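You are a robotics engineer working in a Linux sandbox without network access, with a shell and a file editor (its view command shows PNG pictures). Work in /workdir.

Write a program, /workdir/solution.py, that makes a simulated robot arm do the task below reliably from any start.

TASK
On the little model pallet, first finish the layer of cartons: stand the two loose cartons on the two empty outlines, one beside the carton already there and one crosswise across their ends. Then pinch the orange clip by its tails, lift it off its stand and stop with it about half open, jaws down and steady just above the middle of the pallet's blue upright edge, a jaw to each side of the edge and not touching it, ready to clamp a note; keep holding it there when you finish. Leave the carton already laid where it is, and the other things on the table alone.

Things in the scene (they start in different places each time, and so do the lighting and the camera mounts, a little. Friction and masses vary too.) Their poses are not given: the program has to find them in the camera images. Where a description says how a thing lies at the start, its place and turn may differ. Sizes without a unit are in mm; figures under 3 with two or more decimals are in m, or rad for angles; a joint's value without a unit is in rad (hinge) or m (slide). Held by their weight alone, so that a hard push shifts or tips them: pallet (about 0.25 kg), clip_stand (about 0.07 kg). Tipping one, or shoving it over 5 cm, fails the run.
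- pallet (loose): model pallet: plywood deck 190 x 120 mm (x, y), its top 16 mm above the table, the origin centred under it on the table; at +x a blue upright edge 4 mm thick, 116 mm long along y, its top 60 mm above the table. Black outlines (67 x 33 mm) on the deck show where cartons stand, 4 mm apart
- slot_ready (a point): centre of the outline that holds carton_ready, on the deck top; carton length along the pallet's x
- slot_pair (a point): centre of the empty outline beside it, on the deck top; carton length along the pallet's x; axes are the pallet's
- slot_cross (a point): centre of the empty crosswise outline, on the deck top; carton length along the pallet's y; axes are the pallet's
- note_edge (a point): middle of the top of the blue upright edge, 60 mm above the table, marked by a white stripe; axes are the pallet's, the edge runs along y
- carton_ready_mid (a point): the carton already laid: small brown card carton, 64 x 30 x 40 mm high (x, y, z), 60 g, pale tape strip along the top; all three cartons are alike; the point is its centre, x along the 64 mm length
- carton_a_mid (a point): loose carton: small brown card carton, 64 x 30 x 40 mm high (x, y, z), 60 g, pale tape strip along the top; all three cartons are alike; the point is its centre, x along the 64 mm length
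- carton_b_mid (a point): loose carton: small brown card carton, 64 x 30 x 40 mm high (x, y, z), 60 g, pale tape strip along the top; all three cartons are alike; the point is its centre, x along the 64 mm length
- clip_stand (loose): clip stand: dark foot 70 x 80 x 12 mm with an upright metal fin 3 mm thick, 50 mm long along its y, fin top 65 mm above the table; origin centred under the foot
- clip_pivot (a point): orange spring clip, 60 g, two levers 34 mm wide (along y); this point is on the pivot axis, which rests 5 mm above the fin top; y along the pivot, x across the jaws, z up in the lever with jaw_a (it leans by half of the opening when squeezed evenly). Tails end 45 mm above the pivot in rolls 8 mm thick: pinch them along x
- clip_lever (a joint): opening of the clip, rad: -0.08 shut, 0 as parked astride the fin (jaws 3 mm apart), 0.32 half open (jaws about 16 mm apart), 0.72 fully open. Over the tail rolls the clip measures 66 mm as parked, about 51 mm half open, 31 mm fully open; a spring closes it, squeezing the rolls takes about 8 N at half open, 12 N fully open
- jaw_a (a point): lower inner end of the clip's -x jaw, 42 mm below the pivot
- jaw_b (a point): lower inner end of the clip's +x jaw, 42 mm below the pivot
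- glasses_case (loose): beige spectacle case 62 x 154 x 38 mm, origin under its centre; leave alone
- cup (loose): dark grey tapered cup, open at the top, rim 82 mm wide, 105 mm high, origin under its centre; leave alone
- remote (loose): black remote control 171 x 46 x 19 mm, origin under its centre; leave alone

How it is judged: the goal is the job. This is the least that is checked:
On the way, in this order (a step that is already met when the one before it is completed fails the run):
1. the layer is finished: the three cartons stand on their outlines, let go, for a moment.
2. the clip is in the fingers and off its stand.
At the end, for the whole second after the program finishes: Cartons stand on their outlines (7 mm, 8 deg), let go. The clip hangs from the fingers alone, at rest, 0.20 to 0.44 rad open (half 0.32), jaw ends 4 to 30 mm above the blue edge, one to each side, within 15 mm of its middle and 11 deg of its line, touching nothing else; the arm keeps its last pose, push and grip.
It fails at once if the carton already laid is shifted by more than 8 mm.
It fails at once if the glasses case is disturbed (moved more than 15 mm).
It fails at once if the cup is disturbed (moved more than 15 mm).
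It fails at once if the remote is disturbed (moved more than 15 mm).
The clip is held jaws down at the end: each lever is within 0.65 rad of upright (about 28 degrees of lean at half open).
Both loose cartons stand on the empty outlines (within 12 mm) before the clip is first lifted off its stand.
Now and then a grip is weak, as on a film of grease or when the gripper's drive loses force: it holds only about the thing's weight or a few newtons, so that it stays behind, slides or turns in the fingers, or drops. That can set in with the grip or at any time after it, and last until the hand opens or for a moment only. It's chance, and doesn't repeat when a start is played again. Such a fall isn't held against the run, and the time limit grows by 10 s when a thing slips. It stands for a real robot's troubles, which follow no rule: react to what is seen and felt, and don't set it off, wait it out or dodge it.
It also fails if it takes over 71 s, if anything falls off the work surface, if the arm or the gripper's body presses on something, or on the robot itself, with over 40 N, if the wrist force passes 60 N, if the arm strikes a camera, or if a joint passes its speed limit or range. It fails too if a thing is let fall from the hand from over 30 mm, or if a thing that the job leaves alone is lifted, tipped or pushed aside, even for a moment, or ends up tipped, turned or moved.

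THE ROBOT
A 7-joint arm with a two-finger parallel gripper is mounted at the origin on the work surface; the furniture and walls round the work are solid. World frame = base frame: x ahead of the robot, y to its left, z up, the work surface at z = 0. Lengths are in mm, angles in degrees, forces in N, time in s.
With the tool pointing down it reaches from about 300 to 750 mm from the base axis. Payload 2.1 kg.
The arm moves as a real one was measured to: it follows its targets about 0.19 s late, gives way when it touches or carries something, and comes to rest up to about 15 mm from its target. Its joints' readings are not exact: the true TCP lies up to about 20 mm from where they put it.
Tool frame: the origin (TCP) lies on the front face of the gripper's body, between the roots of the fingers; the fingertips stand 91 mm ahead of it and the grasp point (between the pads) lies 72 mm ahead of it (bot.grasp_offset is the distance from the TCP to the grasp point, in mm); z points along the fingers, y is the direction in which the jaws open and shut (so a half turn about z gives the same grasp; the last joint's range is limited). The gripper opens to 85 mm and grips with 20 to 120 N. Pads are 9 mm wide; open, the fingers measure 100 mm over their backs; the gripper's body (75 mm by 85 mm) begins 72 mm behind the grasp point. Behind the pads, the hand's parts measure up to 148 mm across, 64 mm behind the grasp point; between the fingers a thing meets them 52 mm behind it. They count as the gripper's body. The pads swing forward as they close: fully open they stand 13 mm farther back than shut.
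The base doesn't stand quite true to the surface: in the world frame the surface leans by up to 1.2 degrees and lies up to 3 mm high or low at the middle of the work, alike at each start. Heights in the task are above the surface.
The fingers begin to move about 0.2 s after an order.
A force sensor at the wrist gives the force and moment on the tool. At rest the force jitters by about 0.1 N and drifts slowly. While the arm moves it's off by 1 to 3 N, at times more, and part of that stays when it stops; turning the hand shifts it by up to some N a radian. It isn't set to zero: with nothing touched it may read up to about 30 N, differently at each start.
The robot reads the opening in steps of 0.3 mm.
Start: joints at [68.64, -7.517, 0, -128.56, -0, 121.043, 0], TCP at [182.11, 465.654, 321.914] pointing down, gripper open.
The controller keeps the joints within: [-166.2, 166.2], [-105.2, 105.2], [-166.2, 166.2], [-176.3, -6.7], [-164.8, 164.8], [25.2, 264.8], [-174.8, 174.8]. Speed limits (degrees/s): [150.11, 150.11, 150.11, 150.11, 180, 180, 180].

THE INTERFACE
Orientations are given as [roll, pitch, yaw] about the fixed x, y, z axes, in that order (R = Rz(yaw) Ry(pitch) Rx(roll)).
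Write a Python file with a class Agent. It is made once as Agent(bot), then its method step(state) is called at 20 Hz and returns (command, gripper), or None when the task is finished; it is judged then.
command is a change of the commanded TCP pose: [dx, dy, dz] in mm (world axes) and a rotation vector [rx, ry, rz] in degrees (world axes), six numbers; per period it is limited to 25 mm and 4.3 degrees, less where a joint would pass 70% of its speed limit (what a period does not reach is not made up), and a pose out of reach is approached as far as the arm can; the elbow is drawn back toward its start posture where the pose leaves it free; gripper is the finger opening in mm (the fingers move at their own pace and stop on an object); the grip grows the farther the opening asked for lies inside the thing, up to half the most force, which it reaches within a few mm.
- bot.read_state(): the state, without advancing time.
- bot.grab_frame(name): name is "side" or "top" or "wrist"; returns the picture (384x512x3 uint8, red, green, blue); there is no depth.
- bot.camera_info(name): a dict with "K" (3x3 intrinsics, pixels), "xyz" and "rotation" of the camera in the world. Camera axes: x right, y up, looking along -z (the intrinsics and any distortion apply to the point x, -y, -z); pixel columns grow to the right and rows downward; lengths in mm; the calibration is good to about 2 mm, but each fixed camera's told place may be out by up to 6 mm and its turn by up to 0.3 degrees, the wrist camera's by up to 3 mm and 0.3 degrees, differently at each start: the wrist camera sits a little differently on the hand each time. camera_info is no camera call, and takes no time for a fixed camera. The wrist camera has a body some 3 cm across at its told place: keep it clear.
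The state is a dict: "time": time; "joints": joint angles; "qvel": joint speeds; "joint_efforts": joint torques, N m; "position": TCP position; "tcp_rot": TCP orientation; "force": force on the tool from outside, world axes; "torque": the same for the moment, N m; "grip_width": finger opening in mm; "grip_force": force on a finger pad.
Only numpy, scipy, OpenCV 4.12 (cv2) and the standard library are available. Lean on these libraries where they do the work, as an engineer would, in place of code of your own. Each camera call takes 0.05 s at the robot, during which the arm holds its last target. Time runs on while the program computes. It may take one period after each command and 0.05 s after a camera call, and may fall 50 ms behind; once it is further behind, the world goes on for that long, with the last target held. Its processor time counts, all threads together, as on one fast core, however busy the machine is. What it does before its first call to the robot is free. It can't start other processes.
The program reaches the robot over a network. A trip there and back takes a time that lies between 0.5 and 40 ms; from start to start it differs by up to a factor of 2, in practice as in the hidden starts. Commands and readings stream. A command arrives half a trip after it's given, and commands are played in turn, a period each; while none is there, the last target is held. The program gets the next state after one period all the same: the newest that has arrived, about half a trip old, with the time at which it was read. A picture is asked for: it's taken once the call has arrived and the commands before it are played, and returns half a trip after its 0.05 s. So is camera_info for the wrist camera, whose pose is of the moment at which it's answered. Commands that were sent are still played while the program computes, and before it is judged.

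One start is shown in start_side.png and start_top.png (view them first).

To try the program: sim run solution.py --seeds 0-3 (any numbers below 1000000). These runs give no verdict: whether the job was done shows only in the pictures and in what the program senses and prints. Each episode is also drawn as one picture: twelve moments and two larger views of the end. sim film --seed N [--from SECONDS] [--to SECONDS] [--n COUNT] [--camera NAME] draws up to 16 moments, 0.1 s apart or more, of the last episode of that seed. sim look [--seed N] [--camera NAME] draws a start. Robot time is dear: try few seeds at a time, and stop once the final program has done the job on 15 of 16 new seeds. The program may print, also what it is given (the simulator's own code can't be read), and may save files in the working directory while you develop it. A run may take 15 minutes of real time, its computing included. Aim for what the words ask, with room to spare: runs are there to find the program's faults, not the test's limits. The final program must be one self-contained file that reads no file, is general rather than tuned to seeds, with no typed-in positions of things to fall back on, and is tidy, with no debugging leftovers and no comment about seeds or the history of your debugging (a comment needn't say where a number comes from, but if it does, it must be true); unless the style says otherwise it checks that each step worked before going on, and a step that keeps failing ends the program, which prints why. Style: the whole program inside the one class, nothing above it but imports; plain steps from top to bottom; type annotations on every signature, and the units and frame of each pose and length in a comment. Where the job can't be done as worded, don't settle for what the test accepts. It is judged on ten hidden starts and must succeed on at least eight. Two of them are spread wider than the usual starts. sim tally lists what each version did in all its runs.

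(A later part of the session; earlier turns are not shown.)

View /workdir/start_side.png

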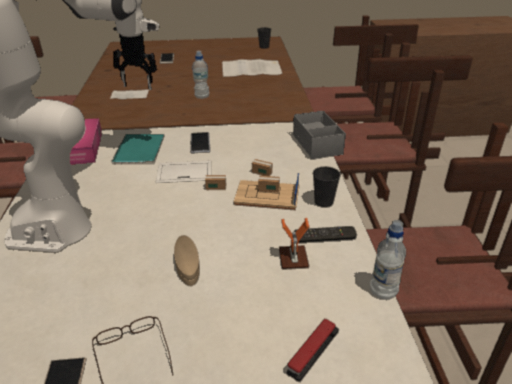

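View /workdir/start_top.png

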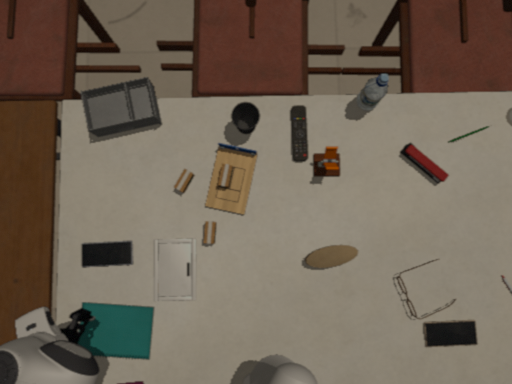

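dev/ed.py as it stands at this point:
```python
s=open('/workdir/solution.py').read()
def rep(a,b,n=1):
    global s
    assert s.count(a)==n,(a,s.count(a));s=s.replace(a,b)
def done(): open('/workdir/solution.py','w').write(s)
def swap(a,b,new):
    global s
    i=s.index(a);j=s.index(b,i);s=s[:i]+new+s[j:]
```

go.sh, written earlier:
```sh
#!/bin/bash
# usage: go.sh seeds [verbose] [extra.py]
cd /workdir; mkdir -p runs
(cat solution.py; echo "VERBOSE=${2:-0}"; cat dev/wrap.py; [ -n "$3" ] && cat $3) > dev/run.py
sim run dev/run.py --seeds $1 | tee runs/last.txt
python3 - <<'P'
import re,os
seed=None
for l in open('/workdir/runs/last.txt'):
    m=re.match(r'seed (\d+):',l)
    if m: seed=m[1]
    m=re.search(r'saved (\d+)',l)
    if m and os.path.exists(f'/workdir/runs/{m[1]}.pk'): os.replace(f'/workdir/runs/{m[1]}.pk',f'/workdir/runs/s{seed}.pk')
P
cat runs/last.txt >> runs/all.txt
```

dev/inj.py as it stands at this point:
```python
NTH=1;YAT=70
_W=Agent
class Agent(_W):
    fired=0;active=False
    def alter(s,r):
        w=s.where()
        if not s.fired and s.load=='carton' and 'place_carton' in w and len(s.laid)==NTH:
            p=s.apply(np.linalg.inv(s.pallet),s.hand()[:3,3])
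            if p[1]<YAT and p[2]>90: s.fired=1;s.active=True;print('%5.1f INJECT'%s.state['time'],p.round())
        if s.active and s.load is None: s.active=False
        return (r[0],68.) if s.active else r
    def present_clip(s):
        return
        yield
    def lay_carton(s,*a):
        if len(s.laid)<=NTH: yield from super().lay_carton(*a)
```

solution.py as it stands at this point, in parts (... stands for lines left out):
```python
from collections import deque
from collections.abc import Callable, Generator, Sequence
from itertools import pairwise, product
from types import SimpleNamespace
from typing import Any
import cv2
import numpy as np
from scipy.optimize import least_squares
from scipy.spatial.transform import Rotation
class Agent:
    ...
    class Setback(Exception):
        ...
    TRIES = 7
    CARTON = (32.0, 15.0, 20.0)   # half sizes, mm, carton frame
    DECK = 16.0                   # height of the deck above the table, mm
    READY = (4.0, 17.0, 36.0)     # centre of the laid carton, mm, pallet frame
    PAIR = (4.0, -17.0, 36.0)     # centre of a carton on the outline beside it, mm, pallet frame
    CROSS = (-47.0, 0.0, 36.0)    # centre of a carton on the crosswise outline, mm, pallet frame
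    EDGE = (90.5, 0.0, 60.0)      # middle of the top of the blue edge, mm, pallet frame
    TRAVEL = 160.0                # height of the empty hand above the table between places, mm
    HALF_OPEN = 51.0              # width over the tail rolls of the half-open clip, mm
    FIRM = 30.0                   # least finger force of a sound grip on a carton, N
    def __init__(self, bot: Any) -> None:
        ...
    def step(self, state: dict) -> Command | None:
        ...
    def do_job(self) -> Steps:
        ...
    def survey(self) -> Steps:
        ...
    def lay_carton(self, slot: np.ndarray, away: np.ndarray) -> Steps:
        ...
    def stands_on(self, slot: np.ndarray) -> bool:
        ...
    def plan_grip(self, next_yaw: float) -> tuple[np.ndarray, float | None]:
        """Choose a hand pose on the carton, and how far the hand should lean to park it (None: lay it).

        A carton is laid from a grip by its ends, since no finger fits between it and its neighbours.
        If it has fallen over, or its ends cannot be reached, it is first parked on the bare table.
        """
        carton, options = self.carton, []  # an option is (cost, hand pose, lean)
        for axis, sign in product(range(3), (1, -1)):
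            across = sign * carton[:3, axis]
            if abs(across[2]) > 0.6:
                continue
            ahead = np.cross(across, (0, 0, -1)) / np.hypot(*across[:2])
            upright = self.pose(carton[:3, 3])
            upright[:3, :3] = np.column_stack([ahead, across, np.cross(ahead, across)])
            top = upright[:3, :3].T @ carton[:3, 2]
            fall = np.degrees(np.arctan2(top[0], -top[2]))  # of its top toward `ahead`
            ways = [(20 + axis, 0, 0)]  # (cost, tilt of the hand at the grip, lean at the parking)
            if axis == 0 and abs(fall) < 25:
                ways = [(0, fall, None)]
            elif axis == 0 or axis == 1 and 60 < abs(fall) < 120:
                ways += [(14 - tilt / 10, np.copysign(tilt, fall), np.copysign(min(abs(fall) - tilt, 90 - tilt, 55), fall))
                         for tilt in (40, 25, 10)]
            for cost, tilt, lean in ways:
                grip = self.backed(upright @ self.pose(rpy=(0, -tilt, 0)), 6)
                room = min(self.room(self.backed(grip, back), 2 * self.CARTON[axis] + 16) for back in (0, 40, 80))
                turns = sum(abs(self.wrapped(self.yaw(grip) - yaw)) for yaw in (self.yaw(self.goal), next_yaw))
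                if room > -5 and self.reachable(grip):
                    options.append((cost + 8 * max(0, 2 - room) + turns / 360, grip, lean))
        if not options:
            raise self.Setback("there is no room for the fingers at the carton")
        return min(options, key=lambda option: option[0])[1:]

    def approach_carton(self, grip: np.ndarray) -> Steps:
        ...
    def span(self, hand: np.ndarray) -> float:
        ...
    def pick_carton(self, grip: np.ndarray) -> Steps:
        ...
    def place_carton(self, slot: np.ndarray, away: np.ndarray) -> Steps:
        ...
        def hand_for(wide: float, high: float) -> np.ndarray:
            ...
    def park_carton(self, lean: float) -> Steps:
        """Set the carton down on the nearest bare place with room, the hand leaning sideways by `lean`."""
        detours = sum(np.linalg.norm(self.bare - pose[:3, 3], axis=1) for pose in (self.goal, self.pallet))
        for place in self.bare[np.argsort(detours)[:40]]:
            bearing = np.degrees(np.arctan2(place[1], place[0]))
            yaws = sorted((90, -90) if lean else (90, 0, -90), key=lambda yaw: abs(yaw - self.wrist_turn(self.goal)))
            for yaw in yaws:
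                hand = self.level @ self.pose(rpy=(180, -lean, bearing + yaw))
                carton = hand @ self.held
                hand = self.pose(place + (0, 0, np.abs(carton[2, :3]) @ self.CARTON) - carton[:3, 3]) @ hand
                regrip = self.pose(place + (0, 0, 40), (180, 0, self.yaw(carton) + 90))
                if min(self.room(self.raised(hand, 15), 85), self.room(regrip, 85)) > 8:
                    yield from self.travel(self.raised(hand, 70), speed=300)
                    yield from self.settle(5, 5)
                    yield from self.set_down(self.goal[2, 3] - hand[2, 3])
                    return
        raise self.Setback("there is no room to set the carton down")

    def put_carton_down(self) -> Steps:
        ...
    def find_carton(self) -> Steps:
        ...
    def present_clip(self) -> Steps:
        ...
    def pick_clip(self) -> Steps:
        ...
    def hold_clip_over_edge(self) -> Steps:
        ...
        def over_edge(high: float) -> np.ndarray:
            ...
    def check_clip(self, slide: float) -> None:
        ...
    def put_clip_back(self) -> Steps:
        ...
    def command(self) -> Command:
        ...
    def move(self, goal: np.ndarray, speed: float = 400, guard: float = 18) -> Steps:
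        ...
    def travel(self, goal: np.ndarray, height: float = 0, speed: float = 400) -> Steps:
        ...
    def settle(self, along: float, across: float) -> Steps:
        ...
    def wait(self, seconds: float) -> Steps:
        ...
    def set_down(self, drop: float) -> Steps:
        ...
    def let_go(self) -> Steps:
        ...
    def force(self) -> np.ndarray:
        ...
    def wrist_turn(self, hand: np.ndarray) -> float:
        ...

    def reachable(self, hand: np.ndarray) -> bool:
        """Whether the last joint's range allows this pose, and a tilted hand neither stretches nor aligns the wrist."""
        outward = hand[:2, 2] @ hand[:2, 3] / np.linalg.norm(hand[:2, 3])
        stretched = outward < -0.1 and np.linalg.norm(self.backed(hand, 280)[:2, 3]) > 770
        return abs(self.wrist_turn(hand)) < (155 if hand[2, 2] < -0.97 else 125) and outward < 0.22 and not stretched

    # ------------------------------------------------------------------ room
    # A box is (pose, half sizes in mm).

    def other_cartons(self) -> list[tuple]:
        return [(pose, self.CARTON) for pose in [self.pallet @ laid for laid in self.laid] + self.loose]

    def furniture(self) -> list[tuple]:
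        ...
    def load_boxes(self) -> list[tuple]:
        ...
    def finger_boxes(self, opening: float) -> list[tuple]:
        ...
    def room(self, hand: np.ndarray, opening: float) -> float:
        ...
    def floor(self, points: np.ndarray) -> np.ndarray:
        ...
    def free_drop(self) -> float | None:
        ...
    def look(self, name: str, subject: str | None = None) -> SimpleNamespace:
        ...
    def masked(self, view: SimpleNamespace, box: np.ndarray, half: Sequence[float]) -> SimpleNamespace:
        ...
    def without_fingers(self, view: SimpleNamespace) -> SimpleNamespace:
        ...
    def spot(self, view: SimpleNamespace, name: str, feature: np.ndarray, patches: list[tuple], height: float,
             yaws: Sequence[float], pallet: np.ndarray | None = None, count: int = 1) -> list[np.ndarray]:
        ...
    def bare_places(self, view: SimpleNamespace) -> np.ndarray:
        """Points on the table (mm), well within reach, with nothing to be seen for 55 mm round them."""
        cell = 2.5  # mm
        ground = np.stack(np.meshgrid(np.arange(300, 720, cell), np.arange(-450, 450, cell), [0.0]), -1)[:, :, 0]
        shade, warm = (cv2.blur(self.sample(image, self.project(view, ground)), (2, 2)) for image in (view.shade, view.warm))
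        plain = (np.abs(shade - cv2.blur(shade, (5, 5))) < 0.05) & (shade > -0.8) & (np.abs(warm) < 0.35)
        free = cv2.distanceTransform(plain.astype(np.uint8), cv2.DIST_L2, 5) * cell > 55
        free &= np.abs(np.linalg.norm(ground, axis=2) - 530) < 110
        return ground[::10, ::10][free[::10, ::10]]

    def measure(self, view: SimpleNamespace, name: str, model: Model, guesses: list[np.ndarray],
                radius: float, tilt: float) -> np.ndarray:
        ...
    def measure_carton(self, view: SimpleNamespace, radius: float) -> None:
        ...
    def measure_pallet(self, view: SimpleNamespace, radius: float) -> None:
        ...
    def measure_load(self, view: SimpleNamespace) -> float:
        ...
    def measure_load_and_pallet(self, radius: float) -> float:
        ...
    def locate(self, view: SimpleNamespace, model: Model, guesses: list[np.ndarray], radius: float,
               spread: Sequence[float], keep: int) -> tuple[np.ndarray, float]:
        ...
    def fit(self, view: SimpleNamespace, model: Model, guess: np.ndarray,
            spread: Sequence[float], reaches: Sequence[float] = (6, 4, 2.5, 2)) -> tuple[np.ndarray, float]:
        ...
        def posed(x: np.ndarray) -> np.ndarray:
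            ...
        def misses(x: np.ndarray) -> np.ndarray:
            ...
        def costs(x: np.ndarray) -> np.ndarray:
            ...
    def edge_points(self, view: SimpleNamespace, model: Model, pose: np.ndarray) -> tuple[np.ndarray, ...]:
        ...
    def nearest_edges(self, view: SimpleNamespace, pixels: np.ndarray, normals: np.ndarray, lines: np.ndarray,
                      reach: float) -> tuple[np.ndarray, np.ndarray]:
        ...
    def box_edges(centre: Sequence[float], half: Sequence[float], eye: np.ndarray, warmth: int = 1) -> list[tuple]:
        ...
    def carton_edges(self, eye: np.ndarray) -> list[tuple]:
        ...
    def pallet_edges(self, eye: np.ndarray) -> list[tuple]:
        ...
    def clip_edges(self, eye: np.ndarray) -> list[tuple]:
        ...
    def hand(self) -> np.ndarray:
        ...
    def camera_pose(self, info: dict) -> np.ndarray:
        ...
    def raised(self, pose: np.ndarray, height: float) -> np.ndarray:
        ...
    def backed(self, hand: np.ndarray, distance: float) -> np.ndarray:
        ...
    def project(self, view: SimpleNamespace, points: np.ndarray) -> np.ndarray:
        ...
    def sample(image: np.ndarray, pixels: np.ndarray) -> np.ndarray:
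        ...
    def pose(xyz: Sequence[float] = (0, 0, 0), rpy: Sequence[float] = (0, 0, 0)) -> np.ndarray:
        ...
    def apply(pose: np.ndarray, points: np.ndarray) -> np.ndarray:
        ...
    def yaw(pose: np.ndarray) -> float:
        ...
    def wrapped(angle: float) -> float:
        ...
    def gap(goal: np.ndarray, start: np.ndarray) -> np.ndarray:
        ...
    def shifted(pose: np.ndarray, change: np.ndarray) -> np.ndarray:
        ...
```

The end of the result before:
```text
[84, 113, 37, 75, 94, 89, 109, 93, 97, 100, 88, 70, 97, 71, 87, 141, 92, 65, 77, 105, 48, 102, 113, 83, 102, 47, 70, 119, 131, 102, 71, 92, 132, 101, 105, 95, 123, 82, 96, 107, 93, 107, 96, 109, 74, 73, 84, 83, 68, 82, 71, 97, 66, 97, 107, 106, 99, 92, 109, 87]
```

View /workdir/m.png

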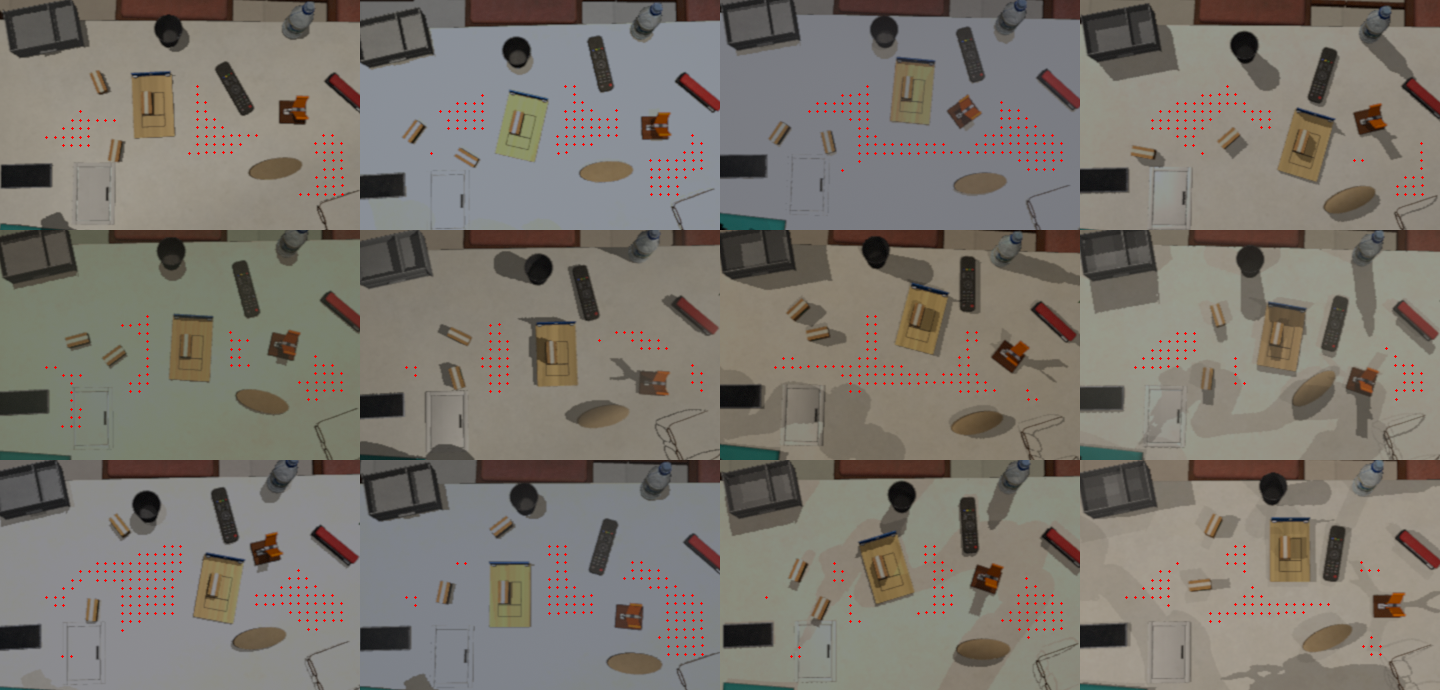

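```bash
cd /workdir; python3 - <<'E'
import sys;sys.path.insert(0,'dev')
from ed import *
rep("90 - tilt, 55), fall))","48), fall))")
rep("for tilt in (40, 25, 10)]","for tilt in (40, 27, 14)]")
rep("(5, 5))) < 0.05)","(5, 5))) < 0.04)")
rep('''            yaws = sorted((90, -90) if lean else (90, 0, -90), key=lambda yaw: abs(yaw - self.wrist_turn(self.goal)))
            for yaw in yaws:
''','''            for yaw in (90, -90) if self.wrist_turn(self.goal) > 0 else (-90, 90):
''')
swap("        outward = hand[:2, 2]","    # ------------------------------------------------------------------ room",'''        if hand[2, 2] < -0.99:
            return abs(self.wrist_turn(hand)) < 155
        radius, wrist_radius = (np.linalg.norm(self.backed(hand, back)[:2, 3]) for back in (0, 280))
        return abs(self.wrist_turn(hand)) < 125 and 360 + 0.63 * (radius - 360) < wrist_radius < 770

''')
done()
E
(echo "NTH=1;YAT=130"; cat dev/inj_t.py) > dev/inj.py; dev/go.sh 12 1 dev/inj.py; (echo "NTH=1;YAT=70"; cat dev/inj_t.py) > dev/inj.py; dev/go.sh 14 1 dev/inj.py
```

```text
seed 12: ran (67.98 s, 2.36 s of it while the program computed)
  peaks (forces smoothed over 0.04 s; joint_speed as a share of its limit): {'wrist_N': 12.01, 'joint_speed': 0.66}
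  printed:
      2.8 #1 pallet 0.84 (482.5 -24.9 8.2 | 0.2 -1.0 -11.8)
      2.8 #1 pallet 0.90 (482.5 -25.0 8.4 | 0.1 -1.3 -11.9)
      2.8 plan (599.4 237.6 36.4 | 178.9 -0.7 50.0) None room 16.0
      4.5 #2 carton 1.00 (602.2 240.7 31.7 | -0.7 0.7 143.8)
      5.7 #3 carton 1.00 (599.2 242.3 31.0 | -0.4 0.1 144.2)
      8.2 #4 carton 1.00 inhand (0.8 -0.2 6.3 | 179.8 0.1 -90.1)
    Carton: the grip has gone weak; trying again.
     10.0 plan (599.3 243.0 36.4 | 178.9 -0.6 54.5) None room 16.0
     11.0 #5 carton 1.00 (600.1 242.6 31.4 | -0.5 0.4 144.4)
     13.9 #6 carton 1.00 inhand (0.5 0.0 6.6 | -180.0 -0.2 -89.7)
     15.6 INJECT [ 39. 123.  96.]
    Carton: the carton slipped out of the fingers; trying again.
     17.0 #7 carton 1.00 (542.1 58.8 29.4 | 178.2 0.8 159.2) onpal (41.5 94.3 19.8 | 178.5 -0.5 171.0)
     17.0 plan (543.4 62.4 34.0 | 179.0 40.0 68.5) 48.0 room 15.0
     20.0 #8 carton 0.83 (543.0 61.9 28.4 | -178.0 1.4 159.3) onpal (41.7 97.5 18.8 | -177.7 0.2 171.2)
     21.2 #9 carton 0.75 (542.2 61.9 29.0 | -178.2 1.4 159.4) onpal (40.9 97.3 19.5 | -177.9 0.1 171.3)
     23.6 #10 carton 0.81 inhand (-0.9 0.5 5.9 | -43.4 -1.9 -88.3) onpal (45.5 99.4 39.4 | 179.7 3.2 170.9)
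     29.9 plan (537.9 84.8 29.0 | -178.3 40.0 -81.4) 48.0 room 6.6
     33.8 #11 carton 0.98 (534.9 77.7 18.7 | 92.2 1.0 9.2)
     35.0 #12 carton 0.86 (534.8 79.7 19.4 | 89.8 0.7 9.1)
    Carton: the fingers did not close firmly on the carton; trying again.
     37.3 plan (535.3 77.1 24.7 | 179.3 27.0 -81.2) 48.0 room 4.6
     40.5 #13 carton 1.00 (538.5 78.7 21.4 | 96.1 2.3 8.7)
     41.7 #14 carton 0.85 (537.1 79.8 20.4 | 88.7 0.7 8.6)
     44.6 #15 carton 0.80 inhand (-0.5 -0.3 5.8 | -117.5 -0.1 -89.8)
     50.0 plan (512.8 87.6 34.8 | -178.7 -0.4 -79.9) None room 18.0
     53.0 #16 carton 1.00 (513.5 87.6 28.4 | 0.8 -1.4 9.9)
     54.2 #17 carton 1.00 (512.4 89.2 29.0 | 0.8 -0.9 9.9)
     56.8 #18 carton 0.99 inhand (-0.2 -0.0 7.8 | -179.7 -0.3 -89.8)
     61.1 #19 carton 0.86 inhand (-0.3 -0.2 7.5 | -179.6 -0.2 -89.9) onpal (3.1 -24.0 93.7 | 1.6 -1.1 -179.8)
     61.1 #19 pallet 0.98 (481.8 -27.5 9.2 | -0.5 -2.0 -11.9)
     63.0 #20 carton 0.82 inhand (-0.5 -0.2 7.2 | -179.8 -0.3 -89.8) onpal (1.8 -21.0 44.1 | 1.0 -0.5 -179.5)
     63.0 #20 pallet 0.95 (481.2 -26.2 9.2 | -0.2 -1.9 -11.8)
     66.4 #21 pallet 0.86 (479.6 -26.8 7.0 | -0.4 -1.2 -11.9)
     66.4 #21 carton 0.81 (478.2 -45.1 42.4 | 0.3 0.8 169.0) onpal (3.1 -18.5 35.3 | -0.1 -0.4 -179.2)
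    Done: the layer is finished and the clip is held over the blue edge.
    saved 39580
seed 12 drawn, picture: /workdir/pics/film_24_12.png
1 run
seed 14: ran (23.12 s, 3.42 s of it while the program computed)
  peaks (forces smoothed over 0.04 s; joint_speed as a share of its limit): {'wrist_N': 12.81, 'joint_speed': 0.53}
  printed:
      2.7 #1 pallet 0.94 (526.4 51.7 8.3 | 0.1 -1.4 -12.3)
      2.7 #1 pallet 0.97 (526.4 51.6 8.6 | 0.0 -1.8 -12.3)
      2.7 plan (560.6 206.8 34.6 | 178.2 -0.3 70.0) None room 18.0
      4.3 #2 carton 0.97 (560.1 212.7 28.5 | 0.4 -1.3 -20.1)
      5.5 #3 carton 1.00 (558.5 213.2 29.3 | 0.0 -0.8 -19.8)
      8.1 #4 carton 1.00 inhand (0.3 -1.1 8.3 | 179.7 0.4 89.7)
      9.5 INJECT [13. 66. 98.]
    Carton: the carton slipped out of the fingers; trying again.
     10.9 #5 carton 0.57 (556.1 12.1 30.5 | -99.0 5.0 -158.3) onpal (38.2 -32.3 20.7 | -100.0 3.5 -146.0)
     10.9 #5 carton 0.35 (576.5 14.7 57.4 | 69.8 88.5 147.8) onpal (58.3 -25.4 47.0 | 81.1 86.7 171.4)
     10.9 #5 carton 0.51 (537.3 10.0 38.8 | -90.4 -1.4 22.0) onpal (20.5 -38.3 29.6 | -89.3 0.1 34.4)
     10.9 #5 carton 0.72 (538.1 7.6 39.8 | 109.4 -1.3 22.1) onpal (21.9 -40.5 30.6 | 110.4 0.2 34.4)
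     10.9 #5 carton 0.41 (455.6 37.1 28.8 | -98.9 0.7 78.1) onpal (-65.3 -29.3 22.4 | -97.0 0.7 90.5)
     10.9 #5 carton 0.42 (461.4 36.1 45.2 | 147.0 1.1 78.3) onpal (-59.0 -29.1 38.6 | 148.9 1.0 90.6)
     10.9 plan (539.1 5.0 45.2 | 178.5 -27.0 112.7) -48.0 room 3.1
     15.1 #6 carton 0.80 (534.3 0.2 34.4 | 89.7 0.6 21.9) onpal (19.5 -48.6 25.2 | 90.8 2.1 34.3)
     16.4 #7 carton 0.58 (530.2 3.6 35.0 | 90.3 6.5 24.6) onpal (14.8 -46.2 26.0 | 91.4 8.0 37.1)
    Carton: the hand met something; trying again.
     17.7 plan (530.8 3.9 41.0 | -173.5 0.0 114.6) 0 room 1.4
     18.8 #8 carton 0.69 (538.6 4.4 38.1 | 88.5 -0.6 21.8) onpal (23.0 -43.6 28.9 | 89.5 1.0 34.1)
     21.3 slide 18.2
     21.3 #9 carton 0.68 inhand (6.8 0.5 9.5 | -61.6 2.3 91.3) onpal (23.3 -37.5 42.9 | 117.3 -1.7 33.4)
    Carton: the carton slid in the fingers; trying again.
    Carton: there is no room to set the carton down; trying again.
    Carton: there is no room to set the carton down; trying again.
    Carton: there is no room to set the carton down; trying again.
    Carton: there is no room to set the carton down; trying again.
    Stopped: a carton could not be stood on its outline.
    saved 39059
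seed 14 drawn, picture: /workdir/pics/film_25_14.png
1 run
```

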